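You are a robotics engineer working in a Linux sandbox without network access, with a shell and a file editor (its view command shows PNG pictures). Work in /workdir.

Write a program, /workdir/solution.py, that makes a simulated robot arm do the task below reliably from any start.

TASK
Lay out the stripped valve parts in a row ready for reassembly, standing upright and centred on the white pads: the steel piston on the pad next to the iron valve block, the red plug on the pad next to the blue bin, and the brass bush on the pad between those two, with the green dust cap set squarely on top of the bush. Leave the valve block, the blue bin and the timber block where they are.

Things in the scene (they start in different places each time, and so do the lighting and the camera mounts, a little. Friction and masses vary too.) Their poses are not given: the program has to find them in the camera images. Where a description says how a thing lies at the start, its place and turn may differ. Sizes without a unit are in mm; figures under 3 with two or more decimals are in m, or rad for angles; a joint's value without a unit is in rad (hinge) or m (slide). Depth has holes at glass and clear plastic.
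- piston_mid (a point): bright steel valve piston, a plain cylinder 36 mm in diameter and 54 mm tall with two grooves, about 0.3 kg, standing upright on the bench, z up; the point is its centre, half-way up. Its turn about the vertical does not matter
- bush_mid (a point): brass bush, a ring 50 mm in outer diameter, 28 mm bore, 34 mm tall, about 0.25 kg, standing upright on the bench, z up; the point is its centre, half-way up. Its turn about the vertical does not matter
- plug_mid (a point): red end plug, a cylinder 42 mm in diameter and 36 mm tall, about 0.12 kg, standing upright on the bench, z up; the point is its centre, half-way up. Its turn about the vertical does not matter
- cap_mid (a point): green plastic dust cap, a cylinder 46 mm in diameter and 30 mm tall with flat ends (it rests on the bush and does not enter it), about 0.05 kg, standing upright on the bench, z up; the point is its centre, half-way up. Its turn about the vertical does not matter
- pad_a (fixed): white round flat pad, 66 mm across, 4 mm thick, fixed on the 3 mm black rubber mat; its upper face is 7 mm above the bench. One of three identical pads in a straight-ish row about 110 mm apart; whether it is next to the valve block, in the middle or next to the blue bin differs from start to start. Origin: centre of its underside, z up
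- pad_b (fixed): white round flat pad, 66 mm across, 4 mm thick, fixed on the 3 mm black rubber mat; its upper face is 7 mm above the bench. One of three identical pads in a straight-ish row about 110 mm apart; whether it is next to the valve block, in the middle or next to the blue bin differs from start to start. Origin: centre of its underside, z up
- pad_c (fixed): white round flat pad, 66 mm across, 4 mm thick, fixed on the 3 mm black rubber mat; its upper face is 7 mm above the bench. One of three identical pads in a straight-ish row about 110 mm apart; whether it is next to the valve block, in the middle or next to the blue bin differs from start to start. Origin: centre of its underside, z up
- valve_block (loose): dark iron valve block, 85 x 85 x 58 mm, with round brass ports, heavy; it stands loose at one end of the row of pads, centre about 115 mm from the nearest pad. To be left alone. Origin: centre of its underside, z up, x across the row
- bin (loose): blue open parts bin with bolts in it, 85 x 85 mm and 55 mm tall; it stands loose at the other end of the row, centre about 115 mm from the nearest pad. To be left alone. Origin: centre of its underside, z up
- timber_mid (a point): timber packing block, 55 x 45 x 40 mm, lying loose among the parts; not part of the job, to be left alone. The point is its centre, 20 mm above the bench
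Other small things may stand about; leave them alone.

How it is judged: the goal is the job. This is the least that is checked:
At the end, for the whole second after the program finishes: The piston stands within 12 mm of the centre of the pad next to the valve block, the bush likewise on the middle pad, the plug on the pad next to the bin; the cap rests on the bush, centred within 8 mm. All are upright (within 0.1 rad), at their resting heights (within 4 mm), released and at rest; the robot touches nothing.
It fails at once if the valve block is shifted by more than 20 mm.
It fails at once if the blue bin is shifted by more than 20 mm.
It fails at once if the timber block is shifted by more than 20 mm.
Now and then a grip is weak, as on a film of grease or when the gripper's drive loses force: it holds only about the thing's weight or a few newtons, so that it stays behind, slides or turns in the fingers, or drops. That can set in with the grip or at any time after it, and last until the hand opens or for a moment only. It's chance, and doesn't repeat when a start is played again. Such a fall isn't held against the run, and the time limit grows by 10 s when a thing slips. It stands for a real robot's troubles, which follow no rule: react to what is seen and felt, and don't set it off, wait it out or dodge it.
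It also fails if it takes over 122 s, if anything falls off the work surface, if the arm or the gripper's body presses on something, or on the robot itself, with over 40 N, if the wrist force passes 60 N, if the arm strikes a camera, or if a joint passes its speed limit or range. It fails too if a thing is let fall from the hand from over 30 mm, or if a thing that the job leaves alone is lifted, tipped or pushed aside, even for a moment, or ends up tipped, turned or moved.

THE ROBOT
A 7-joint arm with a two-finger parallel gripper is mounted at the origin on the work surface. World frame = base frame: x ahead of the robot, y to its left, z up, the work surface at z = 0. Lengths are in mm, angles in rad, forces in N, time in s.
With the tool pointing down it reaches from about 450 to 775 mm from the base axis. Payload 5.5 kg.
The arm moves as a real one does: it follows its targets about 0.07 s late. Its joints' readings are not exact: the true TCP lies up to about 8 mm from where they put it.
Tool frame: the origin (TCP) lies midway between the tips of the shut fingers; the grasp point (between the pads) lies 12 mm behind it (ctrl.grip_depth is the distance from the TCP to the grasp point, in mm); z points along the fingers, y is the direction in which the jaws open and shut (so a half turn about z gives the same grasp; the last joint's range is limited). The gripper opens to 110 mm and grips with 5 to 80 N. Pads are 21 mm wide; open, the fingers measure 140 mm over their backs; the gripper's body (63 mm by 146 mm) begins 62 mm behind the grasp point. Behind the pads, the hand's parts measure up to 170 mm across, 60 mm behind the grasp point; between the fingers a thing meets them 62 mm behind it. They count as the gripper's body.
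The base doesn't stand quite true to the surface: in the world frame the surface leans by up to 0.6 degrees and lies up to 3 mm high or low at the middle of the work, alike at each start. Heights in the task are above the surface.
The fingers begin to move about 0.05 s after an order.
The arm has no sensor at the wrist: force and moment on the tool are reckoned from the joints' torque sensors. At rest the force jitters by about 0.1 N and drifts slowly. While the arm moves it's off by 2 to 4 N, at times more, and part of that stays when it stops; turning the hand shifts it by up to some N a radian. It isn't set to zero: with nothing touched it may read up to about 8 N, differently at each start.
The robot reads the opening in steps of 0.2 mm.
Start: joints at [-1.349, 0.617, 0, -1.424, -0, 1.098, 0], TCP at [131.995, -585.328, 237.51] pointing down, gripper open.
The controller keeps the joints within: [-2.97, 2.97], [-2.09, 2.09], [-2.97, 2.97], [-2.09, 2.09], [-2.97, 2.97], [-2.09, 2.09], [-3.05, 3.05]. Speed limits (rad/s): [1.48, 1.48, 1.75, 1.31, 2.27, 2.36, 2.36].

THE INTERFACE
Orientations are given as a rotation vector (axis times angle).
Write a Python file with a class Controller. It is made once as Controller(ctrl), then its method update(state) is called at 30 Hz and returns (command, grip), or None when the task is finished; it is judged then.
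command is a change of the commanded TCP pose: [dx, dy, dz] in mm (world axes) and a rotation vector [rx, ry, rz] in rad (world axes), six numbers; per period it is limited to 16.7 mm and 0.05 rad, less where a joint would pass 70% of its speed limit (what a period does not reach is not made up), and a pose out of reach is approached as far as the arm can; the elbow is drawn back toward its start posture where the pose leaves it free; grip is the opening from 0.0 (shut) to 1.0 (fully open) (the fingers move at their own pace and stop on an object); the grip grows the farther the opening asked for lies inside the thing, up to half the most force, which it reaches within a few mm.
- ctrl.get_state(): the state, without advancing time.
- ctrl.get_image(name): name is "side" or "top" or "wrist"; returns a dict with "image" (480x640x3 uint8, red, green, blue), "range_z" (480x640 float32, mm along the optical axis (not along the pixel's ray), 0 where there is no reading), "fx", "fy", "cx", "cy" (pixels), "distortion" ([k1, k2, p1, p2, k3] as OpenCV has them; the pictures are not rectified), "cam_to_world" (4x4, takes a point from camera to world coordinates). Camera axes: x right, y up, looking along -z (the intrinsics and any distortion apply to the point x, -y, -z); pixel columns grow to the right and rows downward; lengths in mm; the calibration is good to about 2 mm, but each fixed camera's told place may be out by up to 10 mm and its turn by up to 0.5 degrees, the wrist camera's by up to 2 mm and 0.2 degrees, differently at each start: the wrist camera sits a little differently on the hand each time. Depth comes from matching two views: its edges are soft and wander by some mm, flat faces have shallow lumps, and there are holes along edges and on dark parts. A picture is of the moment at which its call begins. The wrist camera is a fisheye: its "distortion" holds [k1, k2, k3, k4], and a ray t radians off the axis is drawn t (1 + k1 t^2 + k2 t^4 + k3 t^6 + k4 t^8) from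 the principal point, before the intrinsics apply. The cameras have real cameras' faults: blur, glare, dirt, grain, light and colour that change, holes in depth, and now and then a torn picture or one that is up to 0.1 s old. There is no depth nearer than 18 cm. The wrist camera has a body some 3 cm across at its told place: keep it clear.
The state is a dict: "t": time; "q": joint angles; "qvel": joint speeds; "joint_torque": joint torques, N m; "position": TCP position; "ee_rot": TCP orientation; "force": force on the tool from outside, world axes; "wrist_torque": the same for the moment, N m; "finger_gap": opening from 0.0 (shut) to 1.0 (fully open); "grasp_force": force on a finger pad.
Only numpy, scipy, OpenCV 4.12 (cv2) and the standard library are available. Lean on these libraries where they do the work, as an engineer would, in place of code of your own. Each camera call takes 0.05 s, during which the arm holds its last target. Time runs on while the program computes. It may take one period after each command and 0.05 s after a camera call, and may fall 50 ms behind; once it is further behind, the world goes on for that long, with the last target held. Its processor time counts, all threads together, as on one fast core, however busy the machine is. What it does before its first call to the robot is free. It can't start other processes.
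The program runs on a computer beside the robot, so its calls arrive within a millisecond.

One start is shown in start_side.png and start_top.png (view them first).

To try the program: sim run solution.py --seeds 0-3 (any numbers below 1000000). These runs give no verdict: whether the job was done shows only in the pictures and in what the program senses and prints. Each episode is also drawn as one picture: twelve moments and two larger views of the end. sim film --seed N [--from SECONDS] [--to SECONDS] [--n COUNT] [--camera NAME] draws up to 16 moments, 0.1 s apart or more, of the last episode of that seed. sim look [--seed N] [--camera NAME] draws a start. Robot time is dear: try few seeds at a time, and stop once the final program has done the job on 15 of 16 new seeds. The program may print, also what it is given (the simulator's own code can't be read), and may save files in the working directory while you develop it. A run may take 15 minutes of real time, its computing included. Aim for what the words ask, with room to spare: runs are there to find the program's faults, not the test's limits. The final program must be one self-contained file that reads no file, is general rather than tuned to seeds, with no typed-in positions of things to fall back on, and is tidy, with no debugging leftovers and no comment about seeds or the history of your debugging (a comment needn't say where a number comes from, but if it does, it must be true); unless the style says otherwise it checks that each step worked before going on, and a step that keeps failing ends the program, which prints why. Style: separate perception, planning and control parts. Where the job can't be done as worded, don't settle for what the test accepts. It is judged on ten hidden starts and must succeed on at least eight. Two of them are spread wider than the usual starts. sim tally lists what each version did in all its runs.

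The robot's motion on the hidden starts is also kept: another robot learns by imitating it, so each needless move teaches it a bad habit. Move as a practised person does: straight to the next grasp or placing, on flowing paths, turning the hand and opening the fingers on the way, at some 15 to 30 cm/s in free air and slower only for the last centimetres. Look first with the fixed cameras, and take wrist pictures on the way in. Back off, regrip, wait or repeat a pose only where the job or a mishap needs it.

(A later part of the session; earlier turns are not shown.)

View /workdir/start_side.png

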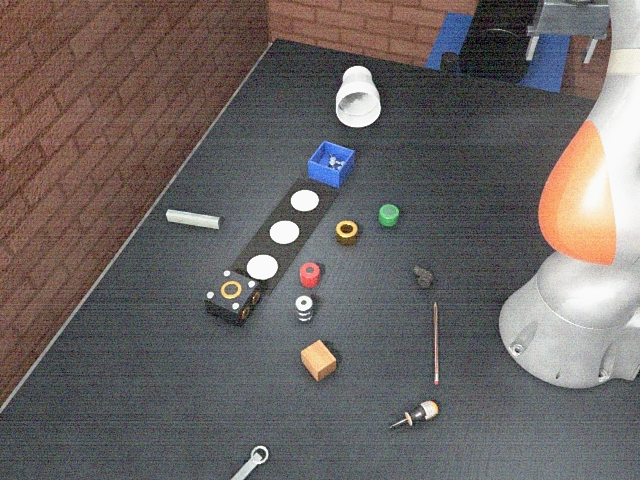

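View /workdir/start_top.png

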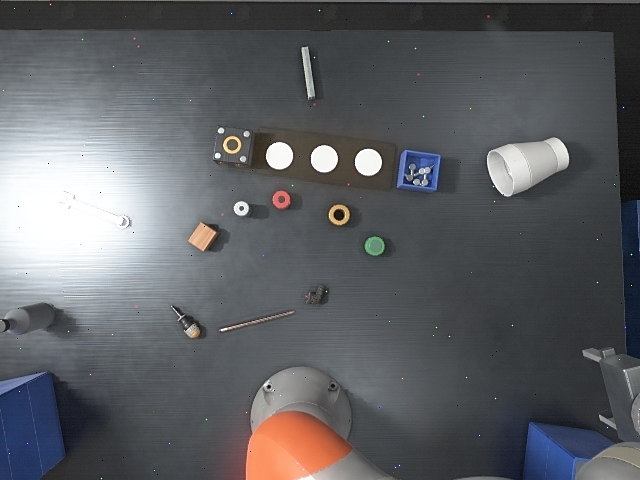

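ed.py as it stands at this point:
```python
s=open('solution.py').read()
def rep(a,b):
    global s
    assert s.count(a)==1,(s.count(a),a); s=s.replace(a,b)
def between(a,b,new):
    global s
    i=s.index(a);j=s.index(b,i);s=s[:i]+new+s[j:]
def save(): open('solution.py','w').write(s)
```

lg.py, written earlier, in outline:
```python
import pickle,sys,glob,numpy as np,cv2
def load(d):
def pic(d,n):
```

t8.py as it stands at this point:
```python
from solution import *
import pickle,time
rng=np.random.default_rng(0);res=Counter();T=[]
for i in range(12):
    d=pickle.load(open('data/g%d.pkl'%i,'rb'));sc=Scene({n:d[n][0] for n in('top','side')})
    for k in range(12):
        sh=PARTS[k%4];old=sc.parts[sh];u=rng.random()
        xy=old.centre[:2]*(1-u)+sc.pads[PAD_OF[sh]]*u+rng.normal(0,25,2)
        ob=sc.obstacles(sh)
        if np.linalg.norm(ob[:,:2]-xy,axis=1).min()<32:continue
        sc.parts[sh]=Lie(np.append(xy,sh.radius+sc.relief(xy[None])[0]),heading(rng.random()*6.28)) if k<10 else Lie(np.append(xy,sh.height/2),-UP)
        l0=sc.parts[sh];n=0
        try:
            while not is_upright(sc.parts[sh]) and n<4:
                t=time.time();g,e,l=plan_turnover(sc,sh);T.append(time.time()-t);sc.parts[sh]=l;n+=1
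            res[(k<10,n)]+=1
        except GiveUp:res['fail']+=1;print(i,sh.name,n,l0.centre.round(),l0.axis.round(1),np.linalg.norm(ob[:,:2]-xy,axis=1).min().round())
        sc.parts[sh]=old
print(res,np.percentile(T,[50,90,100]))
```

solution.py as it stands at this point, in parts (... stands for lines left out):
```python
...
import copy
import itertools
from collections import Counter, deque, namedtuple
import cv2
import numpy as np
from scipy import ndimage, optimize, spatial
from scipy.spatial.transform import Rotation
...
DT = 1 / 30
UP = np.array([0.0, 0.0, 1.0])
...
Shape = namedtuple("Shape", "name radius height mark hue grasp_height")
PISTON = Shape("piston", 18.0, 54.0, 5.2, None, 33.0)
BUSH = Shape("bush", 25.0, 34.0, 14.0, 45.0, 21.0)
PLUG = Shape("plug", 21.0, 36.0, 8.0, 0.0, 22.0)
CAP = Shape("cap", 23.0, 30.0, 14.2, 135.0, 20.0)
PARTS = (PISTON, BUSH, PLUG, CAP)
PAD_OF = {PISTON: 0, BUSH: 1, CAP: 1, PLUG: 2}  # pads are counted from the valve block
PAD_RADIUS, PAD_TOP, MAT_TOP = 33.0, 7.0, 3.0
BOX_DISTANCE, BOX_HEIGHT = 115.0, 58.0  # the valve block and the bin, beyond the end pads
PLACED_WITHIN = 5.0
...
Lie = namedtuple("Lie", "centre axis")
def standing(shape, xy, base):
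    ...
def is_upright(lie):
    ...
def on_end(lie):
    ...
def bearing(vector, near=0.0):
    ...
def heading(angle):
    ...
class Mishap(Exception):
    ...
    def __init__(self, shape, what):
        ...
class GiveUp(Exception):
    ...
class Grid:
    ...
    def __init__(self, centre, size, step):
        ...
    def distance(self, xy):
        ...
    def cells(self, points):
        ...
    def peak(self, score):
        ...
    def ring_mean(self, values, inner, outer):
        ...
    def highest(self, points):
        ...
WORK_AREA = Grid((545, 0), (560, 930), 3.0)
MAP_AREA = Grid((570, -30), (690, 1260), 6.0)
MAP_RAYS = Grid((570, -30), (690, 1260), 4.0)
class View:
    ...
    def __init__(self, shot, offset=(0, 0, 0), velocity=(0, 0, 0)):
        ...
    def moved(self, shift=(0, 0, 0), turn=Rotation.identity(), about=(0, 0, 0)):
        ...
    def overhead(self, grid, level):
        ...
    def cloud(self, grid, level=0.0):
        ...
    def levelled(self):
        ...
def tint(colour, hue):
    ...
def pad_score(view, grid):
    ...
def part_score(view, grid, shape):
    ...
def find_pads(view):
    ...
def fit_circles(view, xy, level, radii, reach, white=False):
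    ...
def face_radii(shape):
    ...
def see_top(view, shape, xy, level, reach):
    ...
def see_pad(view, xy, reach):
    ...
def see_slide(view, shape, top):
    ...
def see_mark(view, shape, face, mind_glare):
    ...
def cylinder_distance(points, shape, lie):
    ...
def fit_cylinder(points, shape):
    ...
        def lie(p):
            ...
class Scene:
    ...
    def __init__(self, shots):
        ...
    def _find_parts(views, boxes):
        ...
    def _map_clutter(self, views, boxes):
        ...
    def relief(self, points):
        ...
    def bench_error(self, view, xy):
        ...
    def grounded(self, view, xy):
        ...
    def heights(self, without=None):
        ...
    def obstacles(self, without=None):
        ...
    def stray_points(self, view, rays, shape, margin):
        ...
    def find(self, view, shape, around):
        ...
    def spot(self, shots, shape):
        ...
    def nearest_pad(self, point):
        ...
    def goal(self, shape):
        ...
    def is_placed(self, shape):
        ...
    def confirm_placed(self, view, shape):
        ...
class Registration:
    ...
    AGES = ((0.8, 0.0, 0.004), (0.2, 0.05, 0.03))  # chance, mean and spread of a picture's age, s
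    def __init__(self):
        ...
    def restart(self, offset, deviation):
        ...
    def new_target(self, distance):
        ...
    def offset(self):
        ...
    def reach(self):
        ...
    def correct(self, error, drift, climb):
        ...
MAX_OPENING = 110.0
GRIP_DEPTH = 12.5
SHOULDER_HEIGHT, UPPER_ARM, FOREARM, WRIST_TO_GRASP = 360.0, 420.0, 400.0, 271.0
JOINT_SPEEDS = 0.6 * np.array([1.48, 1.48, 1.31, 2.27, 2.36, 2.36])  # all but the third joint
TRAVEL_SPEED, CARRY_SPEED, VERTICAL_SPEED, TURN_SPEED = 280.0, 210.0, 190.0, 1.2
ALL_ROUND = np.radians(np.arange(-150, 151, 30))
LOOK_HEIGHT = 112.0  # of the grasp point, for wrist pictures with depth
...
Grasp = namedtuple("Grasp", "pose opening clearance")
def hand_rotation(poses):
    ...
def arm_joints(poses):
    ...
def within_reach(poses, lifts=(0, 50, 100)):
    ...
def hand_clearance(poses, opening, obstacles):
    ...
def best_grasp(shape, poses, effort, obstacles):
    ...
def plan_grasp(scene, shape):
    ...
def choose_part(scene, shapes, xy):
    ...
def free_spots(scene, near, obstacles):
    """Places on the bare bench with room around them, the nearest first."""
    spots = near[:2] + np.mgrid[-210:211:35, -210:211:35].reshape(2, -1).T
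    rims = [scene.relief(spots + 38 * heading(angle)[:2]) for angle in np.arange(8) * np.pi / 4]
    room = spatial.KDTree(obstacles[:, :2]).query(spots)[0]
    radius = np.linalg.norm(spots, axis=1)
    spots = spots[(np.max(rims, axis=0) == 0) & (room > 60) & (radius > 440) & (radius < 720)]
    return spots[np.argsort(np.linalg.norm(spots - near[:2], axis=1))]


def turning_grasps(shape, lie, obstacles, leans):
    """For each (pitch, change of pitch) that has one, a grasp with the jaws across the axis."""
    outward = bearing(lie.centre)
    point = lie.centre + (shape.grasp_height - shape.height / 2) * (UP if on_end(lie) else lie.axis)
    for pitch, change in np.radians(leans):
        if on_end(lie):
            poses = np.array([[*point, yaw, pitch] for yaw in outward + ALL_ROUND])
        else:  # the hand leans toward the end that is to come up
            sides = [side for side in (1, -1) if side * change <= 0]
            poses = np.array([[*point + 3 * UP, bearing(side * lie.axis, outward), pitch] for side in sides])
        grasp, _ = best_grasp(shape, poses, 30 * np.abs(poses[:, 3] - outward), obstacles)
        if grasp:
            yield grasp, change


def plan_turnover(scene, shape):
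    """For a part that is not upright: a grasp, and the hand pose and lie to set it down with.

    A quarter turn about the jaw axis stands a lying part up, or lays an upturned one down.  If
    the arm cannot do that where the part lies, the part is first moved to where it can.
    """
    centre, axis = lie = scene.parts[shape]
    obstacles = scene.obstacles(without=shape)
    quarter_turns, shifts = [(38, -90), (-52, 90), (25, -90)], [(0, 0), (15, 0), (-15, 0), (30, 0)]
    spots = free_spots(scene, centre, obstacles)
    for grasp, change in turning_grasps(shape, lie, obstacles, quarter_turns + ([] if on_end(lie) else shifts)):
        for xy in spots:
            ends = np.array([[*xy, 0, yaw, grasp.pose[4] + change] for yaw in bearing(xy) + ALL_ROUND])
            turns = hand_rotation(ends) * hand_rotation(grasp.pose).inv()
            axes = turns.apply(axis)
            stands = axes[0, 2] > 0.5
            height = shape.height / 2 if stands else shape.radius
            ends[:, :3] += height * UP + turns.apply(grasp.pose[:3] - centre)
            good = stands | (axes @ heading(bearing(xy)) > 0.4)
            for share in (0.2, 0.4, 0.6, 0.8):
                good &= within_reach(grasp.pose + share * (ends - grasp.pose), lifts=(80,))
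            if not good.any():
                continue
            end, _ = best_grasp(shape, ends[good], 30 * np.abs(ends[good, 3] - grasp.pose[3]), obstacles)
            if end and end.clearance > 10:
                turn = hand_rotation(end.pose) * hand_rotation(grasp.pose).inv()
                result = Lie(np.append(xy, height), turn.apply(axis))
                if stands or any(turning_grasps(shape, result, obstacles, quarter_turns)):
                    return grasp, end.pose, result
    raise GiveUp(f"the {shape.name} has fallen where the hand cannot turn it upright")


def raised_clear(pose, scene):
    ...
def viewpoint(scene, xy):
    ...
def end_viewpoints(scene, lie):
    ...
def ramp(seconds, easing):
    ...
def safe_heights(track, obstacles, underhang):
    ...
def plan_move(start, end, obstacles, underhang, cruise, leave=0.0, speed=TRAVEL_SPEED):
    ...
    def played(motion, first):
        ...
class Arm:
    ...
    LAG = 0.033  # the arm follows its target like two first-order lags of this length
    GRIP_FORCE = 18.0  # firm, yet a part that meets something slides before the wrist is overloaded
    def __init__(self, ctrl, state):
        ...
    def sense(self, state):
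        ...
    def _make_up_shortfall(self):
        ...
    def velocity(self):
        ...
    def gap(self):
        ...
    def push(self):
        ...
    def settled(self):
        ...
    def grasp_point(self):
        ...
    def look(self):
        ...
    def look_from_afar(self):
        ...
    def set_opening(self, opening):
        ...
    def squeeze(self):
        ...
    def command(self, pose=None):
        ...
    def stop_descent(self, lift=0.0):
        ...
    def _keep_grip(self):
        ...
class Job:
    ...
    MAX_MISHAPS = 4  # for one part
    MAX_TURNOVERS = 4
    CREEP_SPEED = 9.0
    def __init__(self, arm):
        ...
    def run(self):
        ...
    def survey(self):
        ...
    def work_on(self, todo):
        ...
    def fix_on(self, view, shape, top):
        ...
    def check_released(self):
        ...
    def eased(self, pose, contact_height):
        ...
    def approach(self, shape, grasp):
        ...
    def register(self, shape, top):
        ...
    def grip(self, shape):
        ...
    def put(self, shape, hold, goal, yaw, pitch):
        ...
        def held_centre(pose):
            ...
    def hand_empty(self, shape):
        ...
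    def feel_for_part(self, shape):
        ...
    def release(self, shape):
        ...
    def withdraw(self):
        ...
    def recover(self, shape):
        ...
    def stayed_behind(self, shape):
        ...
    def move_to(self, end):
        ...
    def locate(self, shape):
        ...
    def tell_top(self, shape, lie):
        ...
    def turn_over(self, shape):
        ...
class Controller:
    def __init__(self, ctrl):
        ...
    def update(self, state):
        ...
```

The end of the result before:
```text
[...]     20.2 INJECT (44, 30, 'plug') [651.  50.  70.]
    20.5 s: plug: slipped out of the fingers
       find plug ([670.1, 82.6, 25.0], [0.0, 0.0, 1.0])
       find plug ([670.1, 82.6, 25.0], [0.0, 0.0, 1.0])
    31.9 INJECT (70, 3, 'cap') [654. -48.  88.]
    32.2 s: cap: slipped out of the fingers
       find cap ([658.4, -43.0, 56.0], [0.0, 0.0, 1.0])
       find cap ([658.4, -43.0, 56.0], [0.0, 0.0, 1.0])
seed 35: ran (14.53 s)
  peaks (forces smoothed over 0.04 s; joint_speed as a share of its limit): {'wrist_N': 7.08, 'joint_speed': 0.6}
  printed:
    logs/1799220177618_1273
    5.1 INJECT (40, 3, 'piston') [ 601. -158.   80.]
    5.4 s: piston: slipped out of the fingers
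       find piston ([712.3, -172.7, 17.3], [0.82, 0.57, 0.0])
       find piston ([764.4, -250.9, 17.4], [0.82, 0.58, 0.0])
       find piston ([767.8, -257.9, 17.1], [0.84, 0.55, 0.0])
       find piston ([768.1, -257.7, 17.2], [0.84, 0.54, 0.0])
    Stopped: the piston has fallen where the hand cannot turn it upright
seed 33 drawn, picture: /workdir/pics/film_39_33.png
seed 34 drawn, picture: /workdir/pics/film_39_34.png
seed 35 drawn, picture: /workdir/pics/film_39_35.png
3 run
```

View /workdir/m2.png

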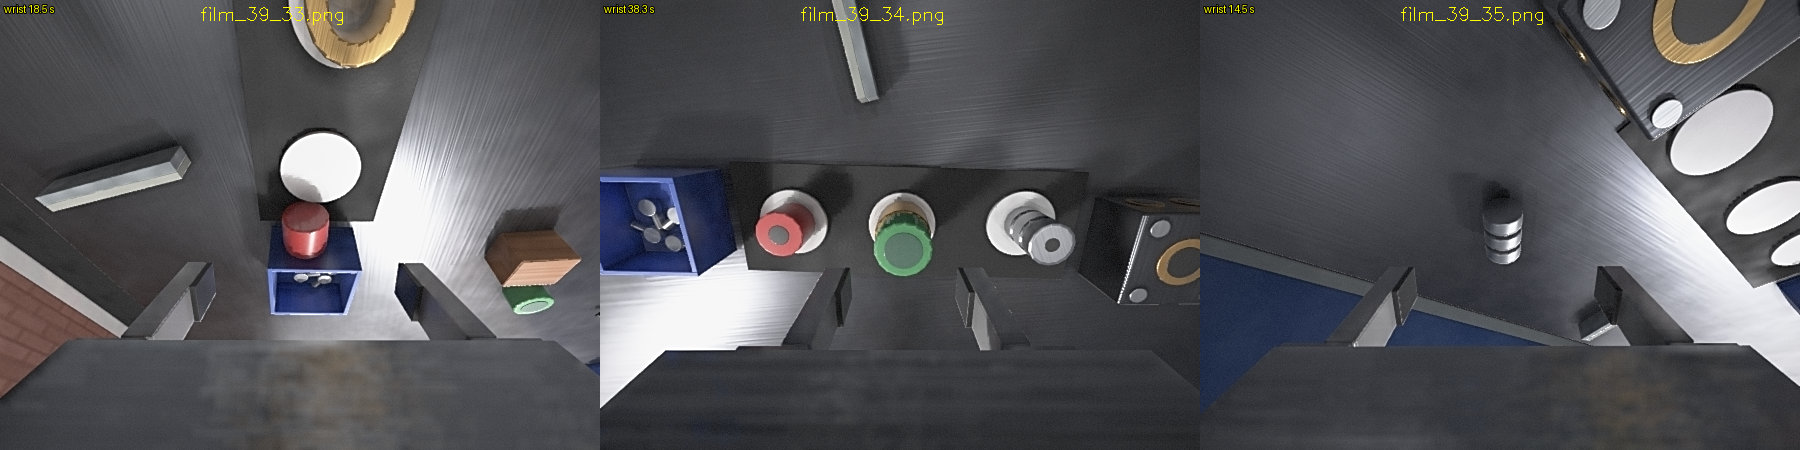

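```bash
cd /workdir; cat > p8.py <<'EOF'
from ed import *
between("def turning_grasps","def plan_turnover",'''def turning_grasps(shape, lie, obstacles, leans):
    """For each (pitch, change of pitch) that has one, a grasp with the jaws across the axis."""
    outward = bearing(lie.centre)
    above_centre = shape.grasp_height - shape.height / 2
    for pitch, change in np.radians(leans):
        if on_end(lie):
            poses = [[*lie.centre + above_centre * UP, yaw, pitch] for yaw in outward + ALL_ROUND]
        else:  # for a turn, the hand leans toward the end that is to come up
            sides = [side for side in (1, -1) if side * change <= 0]
            poses = [[*lie.centre + along * lie.axis + 3 * UP, bearing(side * lie.axis, outward), pitch]
                     for side in sides for along in ([above_centre] if change else [0, 8, -8])]
        poses = np.array(poses)
        grasp, _ = best_grasp(shape, poses, 30 * np.abs(poses[:, 3] - outward), obstacles)
        if grasp:
            yield grasp, change


''')
rep("    quarter_turns, shifts = [(38, -90), (-52, 90), (25, -90)], [(0, 0), (15, 0), (-15, 0), (30, 0)]\n","    quarter_turns = [(38, -90), (-52, 90), (25, -90)]\n    shifts = [(pitch, 0) for pitch in (0, 15, -15, 30, -30, -45)]\n")
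rep("np.mgrid[-210:211:35, -210:211:35]","np.mgrid[-280:281:35, -280:281:35]")
save()
EOF
python3 p8.py; cat > t11.py <<'E'
from lg import *
from solution import *
for k,sh,c,a in(('1271',PLUG,[688.3,50.7,23.2],[.14,.99,0]),('1273',PISTON,[768.1,-257.7,17.2],[.84,.54,0])):
    d=glob.glob('logs/*_'+k)[0];sc=Scene({k:pic(d,i) for i,k in enumerate(('top','side'))})
    for sg in(1,-1):
        sc.parts[sh]=Lie(np.array(c),sg*np.array(a)/np.linalg.norm(a));ob=sc.obstacles(sh)
        print(k,sg,np.linalg.norm(ob[:,:2]-c[:2],axis=1).min())
        try:
            while not is_upright(sc.parts[sh]):
                g,e,l=plan_turnover(sc,sh);print('  ',g,e,l);sc.parts[sh]=l
        except GiveUp as e:print(e)
E
python3 t11.py; python3 t8.py
```

```text
1271 1 15.394154734833611
   Grasp(pose=array([687.2,  42.8,  26.2,   1.4,   0. ]), opening=64.0, clearance=np.float32(4.546282)) [579.9  43.5  24.    1.1   0. ] Lie(centre=array([583.3,  50.7,  21. ]), axis=array([ 0.4,  0.9, -0. ]))
   Grasp(pose=array([585. ,  54.3,  24. ,   1.1,   0.4]), opening=64.0, clearance=np.float32(2.9674613)) [583.6  47.7  22.    1.7  -1.1] Lie(centre=array([583.3,  50.7,  18. ]), axis=array([-0.,  0.,  1.]))
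1271 -1 15.394154734833611
   Grasp(pose=array([687.7,  46.7,  26.2,   1.4,  -0.9]), opening=64.0, clearance=np.float32(1.2609491)) [581.6  53.2  22.    2.2   0.7] Lie(centre=array([583.3,  50.7,  18. ]), axis=array([0., 0., 1.]))
1273 1 132.10034065058275
   Grasp(pose=array([ 768.1, -257.7,   20.2,   -2.6,    0.3]), opening=58.0, clearance=np.float32(38.67473)) [523.1 -47.7  21.   -2.2   0.3] Lie(centre=array([523.1, -47.7,  18. ]), axis=array([ 0.6,  0.8, -0. ]))
   Grasp(pose=array([526.6, -42.8,  21. ,   1. ,   0.7]), opening=58.0, clearance=np.float32(22.981764)) [524.4 -50.4  33.    2.   -0.9] Lie(centre=array([523.1, -47.7,  27. ]), axis=array([0., 0., 1.]))
1273 -1 132.10034065058275
   Grasp(pose=array([ 763.1, -260.9,   20.2,   -2.6,    0.4]), opening=58.0, clearance=np.float32(14.492173)) [ 520.3 -433.7   33.     0.4   -1.1] Lie(centre=array([ 523.1, -432.7,   27. ]), axis=array([-0., -0.,  1.]))
0 plug 0 [402.  21.  21.] [1. 0. 0.] 38.0
Counter({(True, 1): 73, (True, 2): 30, (False, 2): 21, 'fail': 1}) [0.02163053 0.03917513 0.09342694]
```

```bash
cd /workdir; python3 - <<'E'
from ed import *
rep("        if grasp:\n            yield grasp, change","        if grasp and grasp.clearance > (6 if change else 2):\n            yield grasp, change")
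save()
E
python3 t11.py | cut -c1-130; python3 t8.py; awk 'length>120' solution.py; sed -n '1,/^class Job/p' solution.py
```

```text
1271 1 15.394154734833611
   Grasp(pose=array([687.2,  42.8,  26.2,   1.4,   0. ]), opening=64.0, clearance=np.float32(4.546282)) [544.5   8.7  24.    1.1  
   Grasp(pose=array([550.2,  19.2,  24. ,   1.1,   0.4]), opening=64.0, clearance=np.float32(21.277975)) [549.9  13.1  22.    2.1 
1271 -1 15.394154734833611
   Grasp(pose=array([687.2,  42.8,  26.2,   1.4,   0. ]), opening=64.0, clearance=np.float32(4.546282)) [587.9  44.1  24.    2.2  
   Grasp(pose=array([585.6,  47.4,  24. ,  -1. ,   0.7]), opening=64.0, clearance=np.float32(6.959854)) [581.6  53.2  22.   -1.   
1273 1 132.10034065058275
   Grasp(pose=array([ 768.1, -257.7,   20.2,   -2.6,    0.3]), opening=58.0, clearance=np.float32(38.67473)) [523.1 -47.7  21.   -
   Grasp(pose=array([526.6, -42.8,  21. ,   1. ,   0.7]), opening=58.0, clearance=np.float32(22.981764)) [524.4 -50.4  33.    2.  
1273 -1 132.10034065058275
   Grasp(pose=array([ 763.1, -260.9,   20.2,   -2.6,    0.4]), opening=58.0, clearance=np.float32(14.492173)) [ 520.3 -433.7   33.
0 plug 0 [402.  21.  21.] [1. 0. 0.] 38.0
10 plug 0 [ 486. -149.   18.] [-0. -0. -1.] 44.0
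11 bush 0 [ 493. -166.   32.] [-0.9  0.4  0. ] 48.0
Counter({(True, 1): 66, (True, 2): 36, (False, 2): 20, 'fail': 3}) [0.02191329 0.04513528 0.31515193]
"""Lay out the stripped valve parts on their pads.

The fixed cameras give a map of the bench, the "scene frame" (z = height above the bench).
Wrist pictures taken on the way in keep the offset from that frame to the arm's own readings
up to date.  Lengths are in mm, angles in rad, forces in N.

A hand pose is [x, y, z, yaw, pitch]: the grasp point, the direction in which the wrist camera
sticks out, and the lean of the hand about the jaw axis toward that direction.
"""
import copy
import itertools
from collections import Counter, deque, namedtuple

import cv2
import numpy as np
from scipy import ndimage, optimize, spatial
from scipy.spatial.transform import Rotation

cv2.setNumThreads(1)

DT = 1 / 30
UP = np.array([0.0, 0.0, 1.0])

# mark: radius of the bore or dark disc in the top face; hue in degrees, None for bare steel
Shape = namedtuple("Shape", "name radius height mark hue grasp_height")
PISTON = Shape("piston", 18.0, 54.0, 5.2, None, 33.0)
BUSH = Shape("bush", 25.0, 34.0, 14.0, 45.0, 21.0)
PLUG = Shape("plug", 21.0, 36.0, 8.0, 0.0, 22.0)
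CAP = Shape("cap", 23.0, 30.0, 14.2, 135.0, 20.0)
PARTS = (PISTON, BUSH, PLUG, CAP)
PAD_OF = {PISTON: 0, BUSH: 1, CAP: 1, PLUG: 2}  # pads are counted from the valve block
PAD_RADIUS, PAD_TOP, MAT_TOP = 33.0, 7.0, 3.0
BOX_DISTANCE, BOX_HEIGHT = 115.0, 58.0  # the valve block and the bin, beyond the end pads
PLACED_WITHIN = 5.0

# Where a part is: its centre and the unit vector toward its top face.
Lie = namedtuple("Lie", "centre axis")


def standing(shape, xy, base):
    return Lie(np.array([xy[0], xy[1], base + shape.height / 2]), UP)


def is_upright(lie):
    return lie.axis[2] > 0.5


def on_end(lie):
    return abs(lie.axis[2]) > 0.5


def bearing(vector, near=0.0):
    """Direction of a vector seen from above, within half a turn of `near`."""
    return near + (np.arctan2(vector[1], vector[0]) - near + np.pi) % (2 * np.pi) - np.pi


def heading(angle):
    return np.array([np.cos(angle), np.sin(angle), 0.0])


class Mishap(Exception):
    """A step did not work; the part has to be found again."""

    def __init__(self, shape, what):
        super().__init__(f"{shape.name}: {what}")
        self.shape = shape


class GiveUp(Exception):
    """The job cannot go on."""


# ======================================================================== perception

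class Grid:
    """A square-celled raster on the bench: rows run along x, columns along y."""

    def __init__(self, centre, size, step):
        self.step = step
        self.shape = tuple(int(s / step) | 1 for s in np.broadcast_to(size, 2))
        self.origin = np.asarray(centre[:2], float) - step * (np.array(self.shape) - 1) / 2
        self.x = np.float32(self.origin[0] + step * np.arange(self.shape[0]))[:, None]
        self.y = np.float32(self.origin[1] + step * np.arange(self.shape[1]))[None, :]

    def distance(self, xy):
        return np.hypot(self.x - float(xy[0]), self.y - float(xy[1]))

    def cells(self, points):
        cells = np.rint((points[:, :2] - self.origin) / self.step).astype(int)
        return tuple(np.clip(cells, 0, np.array(self.shape) - 1).T)

    def peak(self, score):
        """Place (finer than a cell) and value of the highest score."""
        cell = np.unravel_index(np.argmax(score), score.shape)
        fine = np.array(cell, float)
        for axis, line in enumerate((score[:, cell[1]], score[cell[0]])):
            if 0 < cell[axis] < len(line) - 1:
                before, top, after = line[cell[axis] - 1:cell[axis] + 2]
                fine[axis] += 0.5 * (after - before) / max(2 * top - before - after, 1e-9)
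        return self.origin + self.step * fine, float(score[cell])

    def ring_mean(self, values, inner, outer):
        n = int(outer / self.step) + 1
        radius = self.step * np.hypot(*np.mgrid[-n:n + 1, -n:n + 1])
        kernel = np.float32((radius >= inner) & (radius <= outer))
        return cv2.filter2D(np.float32(values), -1, kernel / kernel.sum())

    def highest(self, points):
        heights = np.zeros(self.shape)
        np.maximum.at(heights, self.cells(points), points[:, 2])
        return heights


WORK_AREA = Grid((545, 0), (560, 930), 3.0)
MAP_AREA = Grid((570, -30), (690, 1260), 6.0)
MAP_RAYS = Grid((570, -30), (690, 1260), 4.0)


class View:
    """One colour and depth picture, with the camera placed in the scene frame."""

    def __init__(self, shot, offset=(0, 0, 0), velocity=(0, 0, 0)):
        self.image = cv2.medianBlur(shot["image"], 3)
        self.depth = shot["range_z"]
        self.matrix = np.array([[shot["fx"], 0, shot["cx"]], [0, shot["fy"], shot["cy"]], [0, 0, 1]])
        self.distortion = np.asarray(shot["distortion"], float)
        self.lens = cv2.fisheye if len(self.distortion) == 4 else cv2
        pose = np.asarray(shot["cam_to_world"], float)
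        self.axes = pose[:3, :3] * [1, -1, -1]
        self.eye = pose[:3, 3] - offset
        self.velocity = velocity
        self.white_balance = np.ones(3, np.float32)

    def moved(self, shift=(0, 0, 0), turn=Rotation.identity(), about=(0, 0, 0)):
        """The same picture with the camera turned about a point and then shifted."""
        view = copy.copy(self)
        view.axes = turn.as_matrix() @ self.axes
        view.eye = turn.apply(self.eye - about) + about + shift
        return view

    def overhead(self, grid, level):
        """Colour and measured height (nan: none) along the rays through a grid at this level."""
        corner = np.append(grid.origin, level) - self.eye
        to_ray = self.axes.T @ np.column_stack([[0, grid.step, 0], [grid.step, 0, 0], corner])
        u, v = self.lens.initUndistortRectifyMap(self.matrix, self.distortion, np.linalg.inv(to_ray),
                                                 np.eye(3), grid.shape[::-1], cv2.CV_32FC1)
        colour = cv2.remap(self.image, u, v, cv2.INTER_LINEAR) * self.white_balance
        depth = cv2.remap(self.depth, u, v, cv2.INTER_NEAREST)
        rows, cols = np.ogrid[:grid.shape[0], :grid.shape[1]]
        share = np.where(depth > 0, depth, np.nan) / (to_ray[2, 0] * cols + to_ray[2, 1] * rows + to_ray[2, 2])
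        return colour, np.float32(self.eye[2] - (self.eye[2] - level) * share)

    def cloud(self, grid, level=0.0):
        """The measured points, and their colours, along the rays through a grid."""
        colour, height = self.overhead(grid, level)
        seen = np.isfinite(height)
        height = np.where(seen, cv2.medianBlur(np.nan_to_num(height), 3), 0)
        back = (height - level) / (self.eye[2] - level)
        x, y = grid.x + (self.eye[0] - grid.x) * back, grid.y + (self.eye[1] - grid.y) * back
        return np.column_stack([x[seen], y[seen], height[seen]]), colour[seen]

    def levelled(self):
        """A fixed camera's view, corrected so that the bench is grey and lies at z = 0."""
        middle = np.array([545.0, 0.0, 0.0])
        points, colours = self.cloud(Grid(middle, (500, 800), 8.0))
        if len(points) < 500:
            return None
        terms = np.column_stack([points[:, :2] - middle[:2], np.ones(len(points))])
        flat = np.abs(points[:, 2] - np.median(points[:, 2])) < 12
        for tolerance in (8, 5, 5):
            plane = np.linalg.lstsq(terms[flat], points[flat, 2], rcond=None)[0]
            flat = np.abs(points[:, 2] - terms @ plane) < tolerance
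        view = self.moved(-plane[2] * UP, Rotation.from_rotvec([-plane[1], plane[0], 0]), middle)
        grey = np.median(colours[flat], axis=0) + 10
        view.white_balance = np.float32(grey.mean() / grey)
        return view


def tint(colour, hue):
    """How well each colour (0..1) matches a hue; for hue None, how colourless it is."""
    h, s, v = cv2.split(cv2.cvtColor(np.float32(colour) / 255, cv2.COLOR_RGB2HSV))
    vivid = np.clip(s * v / (v + 0.1) / 0.3, 0, 1)
    if hue is None:
        return 1 - vivid
    return vivid * np.exp(-(((h - hue + 180) % 360 - 180) / 28) ** 2)


def pad_score(view, grid):
    """High where a flat white disc lies on a dark ground."""
    colour, height = view.overhead(grid, PAD_TOP)
    white = np.minimum.reduce(cv2.split(colour)) / 255
    contrast = grid.ring_mean(white, 0, PAD_RADIUS - 2) - grid.ring_mean(white, PAD_RADIUS + 3, PAD_RADIUS + 11)
    return contrast - grid.ring_mean(height > 22, 0, PAD_RADIUS + 7)


def part_score(view, grid, shape):
    """High where something of the part's height, width and colour stands on the bench."""
    colour, height = view.overhead(grid, shape.height)
    r, bore = shape.radius, shape.mark if shape is BUSH else 0
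    at_top = np.nan_to_num(np.exp(-((height - shape.height + 3) / 11) ** 2), nan=0.4)
    form = grid.ring_mean(at_top, bore, r - 3) - grid.ring_mean(height > shape.height - 12, r + 5, r + 12)
    match = tint(cv2.blur(colour, (3, 3)), shape.hue)
    if shape.hue is None:
        return form - 1.5 * np.maximum(0.6 - grid.ring_mean(match, 0, r), 0)
    paint = grid.ring_mean(match, max(bore, r / 2), r - 1) - 0.5 * grid.ring_mean(match, r + 4, r + 10)
    if bore:
        paint -= 0.5 * grid.ring_mean(match, 0, bore - 3)
    return np.minimum(form, paint) / 2 + (form + paint) / 4


def find_pads(view):
    """The three pads in a row, ordered by y, or None."""
    score = pad_score(view, WORK_AREA)
    found = []
    for _ in range(6):
        found.append(WORK_AREA.peak(score))
        score[WORK_AREA.distance(found[-1][0]) < 60] = -1
    best, best_score = None, 0.2
    for trio in itertools.combinations(sorted(found, key=lambda f: f[0][1]), 3):
        pads = np.array([xy for xy, _ in trio])
        steps = np.diff(pads, axis=0)
        in_row = np.all(np.abs(np.linalg.norm(steps, axis=1) - 110) < 30) and np.linalg.norm(steps[1] - steps[0]) < 55
        weakest = min(value for _, value in trio)
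        if in_row and weakest > best_score:
            best, best_score = pads, weakest
    return best


def fit_circles(view, xy, level, radii, reach, white=False):
    """Centre, within reach of xy, and edge score (0..1) of concentric circles at this level."""
    step = 0.7 if reach < 15 else 1.0
    n = int((max(radii) + 3) / step)
    window = Grid(xy, 2 * reach + 3, step)
    grid = Grid(xy, step * (window.shape[0] + 2 * n + 0.5), step)
    colour = view.overhead(grid, level)[0]
    if white:
        colour = 3 * np.minimum.reduce(cv2.split(colour))
    smooth = cv2.GaussianBlur(np.sqrt(colour + 4), (0, 0), 0.8 / step)
    gx, gy = (cv2.Sobel(smooth, -1, dx, 1 - dx, scale=1 / (8 * step)) for dx in (0, 1))
    gxx, gxy, gyy = (sum(cv2.split(g)) for g in (gx * gx, gx * gy, gy * gy))
    energy = gxx + gyy + cv2.GaussianBlur(gxx + gyy, (0, 0), 3 / step) + 0.008
    directions = np.dstack([(gxx - gyy) / energy, 2 * gxy / energy])
    x, y = step * np.mgrid[-n:n + 1, -n:n + 1]
    angle = np.arctan2(y, x)
    weight = sum(np.exp(-0.5 * (np.hypot(x, y) - r) ** 2) for r in radii)
    template = np.dstack([weight * np.cos(2 * angle), weight * np.sin(2 * angle)]) / weight.sum()
    centre, score = window.peak(cv2.matchTemplate(directions, np.float32(template), cv2.TM_CCORR))
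    return centre, score if np.abs(centre - xy[:2]).max() <= reach else 0.0


def face_radii(shape):
    """The circles that show on a part's top: its chamfered rim and its mark."""
    return shape.radius - 0.5, shape.mark


def see_top(view, shape, xy, level, reach):
    """Centre of a part's top face, or None.  Glare may wipe out the mark and leave only the rim."""
    for radii, enough in ((face_radii(shape), 0.27), (face_radii(shape)[:1], 0.3)):
        centre, score = fit_circles(view, xy, level, radii, reach)
        if score > enough:
            return centre
    return None


def see_pad(view, xy, reach):
    """Centre of a pad, which may be half hidden, or None."""
    centre, score = fit_circles(view, xy, PAD_TOP, (PAD_RADIUS,), reach, white=True)
    return centre if score > 0.2 else None


def see_slide(view, shape, top):
    """How far a held part has slid down from having its top at this point; None if not seen."""
    if fit_circles(view, top, top[2], face_radii(shape), 1.8)[1] > 0.2:
        return 0.0
    slides = np.arange(2, 25, 4.0)
    scores = [fit_circles(view, top, top[2] - s, face_radii(shape), 2.0)[1] for s in slides]
    return slides[np.argmax(scores)] + 3 if max(scores) > 0.2 else None


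def see_mark(view, shape, face, mind_glare):
    """Whether an end face (a Lie) bears the mark of the top; None if it is not seen clearly."""
    square_on = view.moved(-face.centre, Rotation.align_vectors([UP], [face.axis])[0], face.centre)
    fits = []
    for level in (-4.0, 0.0, 4.0):
        centre, rim = fit_circles(square_on, np.zeros(2), level, face_radii(shape)[:1], 9)
        fits.append((rim, fit_circles(square_on, centre, level, (shape.mark,), 4)[1]))
    rim, mark = np.median(fits, axis=0)
    if mark > 0.2:
        return True
    middle = square_on.overhead(Grid((0, 0), 1.4 * shape.radius, 1.0), 0.0)[0]
    washed_out = np.median(middle.max(axis=2)) > 0.93 * np.percentile(view.image[::4, ::4], 99.9)
    return False if rim > 0.2 and mark < 0.13 and not (washed_out and mind_glare) else None


def cylinder_distance(points, shape, lie):
    """Signed distance of each point from the surface of a part."""
    along = (points - lie.centre) @ lie.axis
    radial = np.linalg.norm(points - lie.centre - along[:, None] * lie.axis, axis=1)
    beyond = np.column_stack([radial - shape.radius, np.abs(along) - shape.height / 2])
    return np.linalg.norm(np.maximum(beyond, 0), axis=1) + np.minimum(beyond.max(axis=1), 0)


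def fit_cylinder(points, shape):
    """How the part lies, on an end or on its side, to fit these points of its upper surface."""
    top = np.percentile(points[:, 2], 90)
    middle = points[:, :2].mean(axis=0)
< truncated lines 322-605 >
...cost, np.inf))
        if clearance[i] > 1 and cost[i] < best_cost:
            best, best_cost = Grasp(poses[i], opening, clearance[i]), cost[i]
        if best_cost < 60:
            break
    return best, best_cost


def plan_grasp(scene, shape):
    """Grasp of a standing part, turned and leaning as little as its surroundings allow."""
    centre = scene.parts[shape].centre
    point = centre + (shape.grasp_height - shape.height / 2) * UP
    obstacles = scene.obstacles(without=shape)
    turns = np.radians(np.arange(-90, 91, 10))
    for pitch in np.radians([0, 5, 10, -8, 16, 22]):
        poses = np.array([[*point, scene.row_yaw + turn, pitch] for turn in turns])
        grasp, cost = best_grasp(shape, poses, 50 * np.abs(turns) + 300 * abs(pitch), obstacles)
        yield grasp, cost
        if cost < 110:
            return


def choose_part(scene, shapes, xy):
    """Of these standing parts, the one that is nearest and easiest to take, with its grasp."""
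    best = (np.inf, None, None)
    distance = {shape: np.linalg.norm(scene.parts[shape].centre[:2] - xy) for shape in shapes}
    for shape in sorted(shapes, key=distance.get):
        if distance[shape] < best[0]:
            grasp, cost = min(plan_grasp(scene, shape), key=lambda option: option[1])
            best = min(best, (distance[shape] + cost, shape, grasp), key=lambda option: option[0])
    if best[1] is None:
        raise GiveUp("no room or reach to grasp the " + " or ".join(shape.name for shape in shapes))
    return best[1:]


def free_spots(scene, near, obstacles):
    """Places on the bare bench with room around them, the nearest first."""
    spots = near[:2] + np.mgrid[-280:281:35, -280:281:35].reshape(2, -1).T
    rims = [scene.relief(spots + 38 * heading(angle)[:2]) for angle in np.arange(8) * np.pi / 4]
    room = spatial.KDTree(obstacles[:, :2]).query(spots)[0]
    radius = np.linalg.norm(spots, axis=1)
    spots = spots[(np.max(rims, axis=0) == 0) & (room > 60) & (radius > 440) & (radius < 720)]
    return spots[np.argsort(np.linalg.norm(spots - near[:2], axis=1))]


def turning_grasps(shape, lie, obstacles, leans):
    """For each (pitch, change of pitch) that has one, a grasp with the jaws across the axis."""
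    outward = bearing(lie.centre)
    above_centre = shape.grasp_height - shape.height / 2
    for pitch, change in np.radians(leans):
        if on_end(lie):
            poses = [[*lie.centre + above_centre * UP, yaw, pitch] for yaw in outward + ALL_ROUND]
        else:  # for a turn, the hand leans toward the end that is to come up
            sides = [side for side in (1, -1) if side * change <= 0]
            poses = [[*lie.centre + along * lie.axis + 3 * UP, bearing(side * lie.axis, outward), pitch]
                     for side in sides for along in ([above_centre] if change else [0, 8, -8])]
        poses = np.array(poses)
        grasp, _ = best_grasp(shape, poses, 30 * np.abs(poses[:, 3] - outward), obstacles)
        if grasp and grasp.clearance > (6 if change else 2):
            yield grasp, change


def plan_turnover(scene, shape):
    """For a part that is not upright: a grasp, and the hand pose and lie to set it down with.

    A quarter turn about the jaw axis stands a lying part up, or lays an upturned one down.  If
    the arm cannot do that where the part lies, the part is first moved to where it can.
    """
    centre, axis = lie = scene.parts[shape]
    obstacles = scene.obstacles(without=shape)
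    quarter_turns = [(38, -90), (-52, 90), (25, -90)]
    shifts = [(pitch, 0) for pitch in (0, 15, -15, 30, -30, -45)]
    spots = free_spots(scene, centre, obstacles)
    for grasp, change in turning_grasps(shape, lie, obstacles, quarter_turns + ([] if on_end(lie) else shifts)):
        for xy in spots:
            ends = np.array([[*xy, 0, yaw, grasp.pose[4] + change] for yaw in bearing(xy) + ALL_ROUND])
            turns = hand_rotation(ends) * hand_rotation(grasp.pose).inv()
            axes = turns.apply(axis)
            stands = axes[0, 2] > 0.5
            height = shape.height / 2 if stands else shape.radius
            ends[:, :3] += height * UP + turns.apply(grasp.pose[:3] - centre)
            good = stands | (axes @ heading(bearing(xy)) > 0.4)
            for share in (0.2, 0.4, 0.6, 0.8):
                good &= within_reach(grasp.pose + share * (ends - grasp.pose), lifts=(80,))
            if not good.any():
                continue
            end, _ = best_grasp(shape, ends[good], 30 * np.abs(ends[good, 3] - grasp.pose[3]), obstacles)
            if end and end.clearance > 10:
                turn = hand_rotation(end.pose) * hand_rotation(grasp.pose).inv()
                result = Lie(np.append(xy, height), turn.apply(axis))
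                if stands or any(turning_grasps(shape, result, obstacles, quarter_turns)):
                    return grasp, end.pose, result
    raise GiveUp(f"the {shape.name} has fallen where the hand cannot turn it upright")


def raised_clear(pose, scene):
    """The pose, raised if the empty hand would be near something there."""
    least = safe_heights(pose[None], scene.obstacles(), GRIP_DEPTH + 15)[0]
    return np.array([*pose[:2], max(pose[2], least), *pose[3:]])


def viewpoint(scene, xy):
    """A pose from which the wrist camera looks down on this place, or as near as the arm gets."""
    radius = np.linalg.norm(xy[:2])
    place = xy[:2] * np.clip(radius, 440, 740) / radius
    return raised_clear(np.array([*place, LOOK_HEIGHT + 25, scene.row_yaw, 0.0]), scene)


def end_viewpoints(scene, lie):
    """For each end of a lying part that the wrist camera can face: its direction and the pose."""
    for end in sorted((lie.axis, -lie.axis), key=lambda axis: -axis @ lie.centre):
        pose = np.array([*(lie.centre + 45 * end)[:2], LOOK_HEIGHT, bearing(end, bearing(lie.centre)), 0.45])
        if within_reach(pose[None], lifts=(0,))[0]:
            yield end, raised_clear(pose, scene)


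def ramp(seconds, easing):
    """Progress from 0 to 1 in each period, for a move at even speed eased in and out."""
    ticks = max(seconds / DT, 1.0)
    even = np.diff(np.minimum(np.arange(np.ceil(ticks) + 1), ticks))
    n = round(easing / DT)
    speed = np.convolve(even, np.sin(np.pi * (np.arange(n) + 0.5) / n))
    return np.cumsum(speed) / speed.sum()


def safe_heights(track, obstacles, underhang):
    """Least height of the grasp point along a track; underhang is the room needed below it."""
    low, high = track[:, :2].min(axis=0) - 180, track[:, :2].max(axis=0) + 180
    near = obstacles[np.all((obstacles[:, :2] > low) & (obstacles[:, :2] < high), axis=1)]
    distance = np.hypot(track[:, :1] - near[:, 0], track[:, 1:2] - near[:, 1])
    lean = np.abs(np.sin(track[:, 4:5]))
    needed = np.where(distance < 58, near[:, 2] + underhang, 0)
    needed = np.maximum(needed, np.where(distance < 105 + 70 * lean, near[:, 2] - 50 + 75 * lean, 0))
    return needed.max(axis=1, initial=PAD_TOP + underhang)


def plan_move(start, end, obstacles, underhang, cruise, leave=0.0, speed=TRAVEL_SPEED):
    """Poses, one a period, that rise, cross and descend in one flowing move.

    The track bows sideways if that spares a climb or keeps it within reach.  The three motions
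    overlap as far as the obstacles let them; the hand does not set off below the height `leave`.
    """
    share = np.linspace(0, 1, 41)
    straight = start + share[:, None] * (end - start)
    side = np.array([start[1] - end[1], end[0] - start[0], 0, 0, 0])
    options = []
    for bow in (0, 0.08, -0.08, 0.18, -0.18, 0.3, -0.3):
        track = straight + bow * np.sin(np.pi * share)[:, None] * side
        length = np.linalg.norm(np.diff(track[:, :2], axis=0), axis=1).sum()
        if options and length + 2 * cruise >= min(option[0] for option in options):
            break
        sweep = length + 60 * np.abs(end - start)[3:].sum()
        floor = safe_heights(track, obstacles, underhang) if sweep > 5 else np.zeros(len(track))
        track[:, 2] = max(cruise, floor.max() + 8, leave + 8, end[2])
        joints = arm_joints(track)
        strain = max(np.abs(joints[:, 2]).max() - max(2.04, *np.abs(joints[[0, -1], 2])), 0)
        options.append((length + 2 * track[0, 2] + 1e4 * strain + 100 * abs(bow), sweep, track, floor, joints))
    _, sweep, track, floor, joints = min(options, key=lambda option: option[0])
    top = track[0, 2]

    steps = np.diff(track, axis=0)
    times = np.max([np.linalg.norm(steps[:, :2], axis=1) / speed,
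                    np.abs(steps[:, 3:]).max(axis=1) / TURN_SPEED,
                    (np.abs(np.diff(np.unwrap(joints, axis=0), axis=0)) / JOINT_SPEEDS).max(axis=1)], axis=0)
    clock = np.append(0, np.cumsum(np.clip(times, 1e-4, 0.3)))
    seconds = clock[-1]
    cross = np.interp(seconds * ramp(seconds, 0.45), clock, share)
    rise_time = abs(top - start[2]) / VERTICAL_SPEED
    rise = ramp(rise_time if top > start[2] else max(rise_time, 0.8 * seconds), 0.3)
    fall = ramp(abs(top - end[2]) / VERTICAL_SPEED, 0.4)

    needed = np.maximum(np.interp(cross, share, floor), np.where(cross < 0.5, leave, 0))
    under_way = np.flatnonzero((cross * sweep > 2.5) & ((1 - cross) * sweep > 2.5))
    rise_z, fall_z = start[2] + (top - start[2]) * rise, top + (end[2] - top) * fall
    cross_at = max([0] + [np.count_nonzero(rise_z < needed[i]) - i for i in under_way])
    fall_at = max([0] + [cross_at + i + 1 - np.count_nonzero(fall_z >= needed[i]) for i in under_way])
    fall_at = max(fall_at, len(rise) - 3, cross_at + len(cross) - len(fall) // 2 - 2)

    ticks = np.arange(max(fall_at + len(fall), cross_at + len(cross)))

    def played(motion, first):
        return np.interp(ticks - first, np.arange(len(motion)), motion, left=0)

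    path = np.column_stack([np.interp(played(cross, cross_at), share, column) for column in track.T])
    path[:, 2] = start[2] + (top - start[2]) * played(rise, 0) + (end[2] - top) * played(fall, fall_at)
    return path


# ======================================================================== control

class Arm:
    """Turns hand poses in the scene frame into the robot's commands, and reads its senses."""

    LAG = 0.033  # the arm follows its target like two first-order lags of this length
    GRIP_FORCE = 18.0  # firm, yet a part that meets something slides before the wrist is overloaded

    def __init__(self, ctrl, state):
        self.ctrl, self.state = ctrl, state
        self.registration = Registration()
        self.position, self.rotation = state["position"].copy(), Rotation.from_rotvec(state["ee_rot"])
        jaw_axis = self.rotation.apply([0, 1, 0])
        self.pose = np.array([*self.grasp_point(), np.arctan2(-jaw_axis[0], jaw_axis[1]), 0.0])
        self.offsets = np.zeros((2, 3))  # two smoothing stages behind the registration
        self.step = np.zeros(5)
        self.opening = MAX_OPENING
        self.squeezing = False
        self.sent = np.zeros(6)
        self.behind = np.zeros((2, 6))  # how far each of the two lags trails the target
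        self.forces = deque([state["force"]], maxlen=9)

    def sense(self, state):
        elapsed = state["t"] - self.state["t"]
        self.state = state
        self.forces.append(state["force"])
        decay = np.exp(-DT / 4 / self.LAG)
        for quarters_left in range(round(4 * elapsed / DT), 0, -1):
            self.behind += self.sent / 4 if quarters_left <= 4 else 0
            self.behind[0] *= decay
            self.behind[1] = self.behind[0] + decay * (self.behind[1] - self.behind[0])
        self._make_up_shortfall()

    def _make_up_shortfall(self):
        """The robot drops what it cannot do in a period: keep the record of its target true."""
        shift = self.state["position"] - self.position + self.behind[1, :3]
        turn = (Rotation.from_rotvec(self.state["ee_rot"]) * self.rotation.inv()).as_rotvec() + self.behind[1, 3:]
        moving = np.linalg.norm(self.behind[1, :3]) + 200 * np.linalg.norm(self.behind[1, 3:])
        if np.linalg.norm(shift) + 200 * np.linalg.norm(turn) > 2 + 0.3 * moving:
            self.position = self.position + 0.3 * shift
            self.rotation = Rotation.from_rotvec(0.3 * turn) * self.rotation

    @property
    def velocity(self):
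        return (self.behind[1, :3] - self.behind[0, :3]) / (0.88 * self.LAG)

    @property
    def gap(self):
        return self.state["finger_gap"] * MAX_OPENING

    @property
    def push(self):
        """Force on the hand that has come up within the last few periods."""
        return self.state["force"] - np.median(self.forces, axis=0)

    @property
    def settled(self):
        return np.linalg.norm(self.offsets[1] - self.registration.offset) < 3

    def grasp_point(self):
        fingers = Rotation.from_rotvec(self.state["ee_rot"]).apply(UP)
        return self.state["position"] - GRIP_DEPTH * fingers - self.registration.offset

    def look(self):
        return View(self.ctrl.get_image("wrist"), self.registration.offset, self.velocity)

    def look_from_afar(self):
        return {name: self.ctrl.get_image(name) for name in ("top", "side")}

    def set_opening(self, opening):
        self.opening, self.squeezing = min(opening, MAX_OPENING), False

    def squeeze(self):
        self.opening, self.squeezing = self.gap - 1.0, True

    def command(self, pose=None):
        """The command that makes for this pose, or holds the last one."""
        pose = self.pose if pose is None else np.array(pose)
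        self.step, self.pose = pose - self.pose, pose
        self.offsets[0] += 0.4 * (self.registration.offset - self.offsets[0])
        self.offsets[1] += 0.4 * (self.offsets[0] - self.offsets[1])
        rotation = hand_rotation(pose)
        shift = pose[:3] + self.offsets[1] + GRIP_DEPTH * rotation.apply(UP) - self.position
        turn = (rotation * self.rotation.inv()).as_rotvec()
        shift *= 14 / max(np.linalg.norm(shift), 14)
        turn *= 0.048 / max(np.linalg.norm(turn), 0.048)
        self.position, self.rotation = self.position + shift, Rotation.from_rotvec(turn) * self.rotation
        self.sent = np.concatenate([shift, turn])
        if self.squeezing:
            self._keep_grip()
        return self.sent.copy(), float(np.clip(self.opening / MAX_OPENING, 0, 1))

    def stop_descent(self, lift=0.0):
        """The command that takes the target back up to the height that the hand has got to."""
        pose = self.pose.copy()
        pose[2] += max(self.state["position"][2] - self.position[2], 0) + lift
        command = self.command(pose)
        self.step = np.zeros(5)
        return command

    def _keep_grip(self):
        """Hold the grip force; with none felt, close in, so that the gap tells if the part is gone."""
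        force = self.state["grasp_force"]
        if force < 1:
            self.opening = self.gap - 6
        else:
            self.opening = max(self.opening + 0.005 * (force - self.GRIP_FORCE), self.gap - 1.2)


class Job:
```

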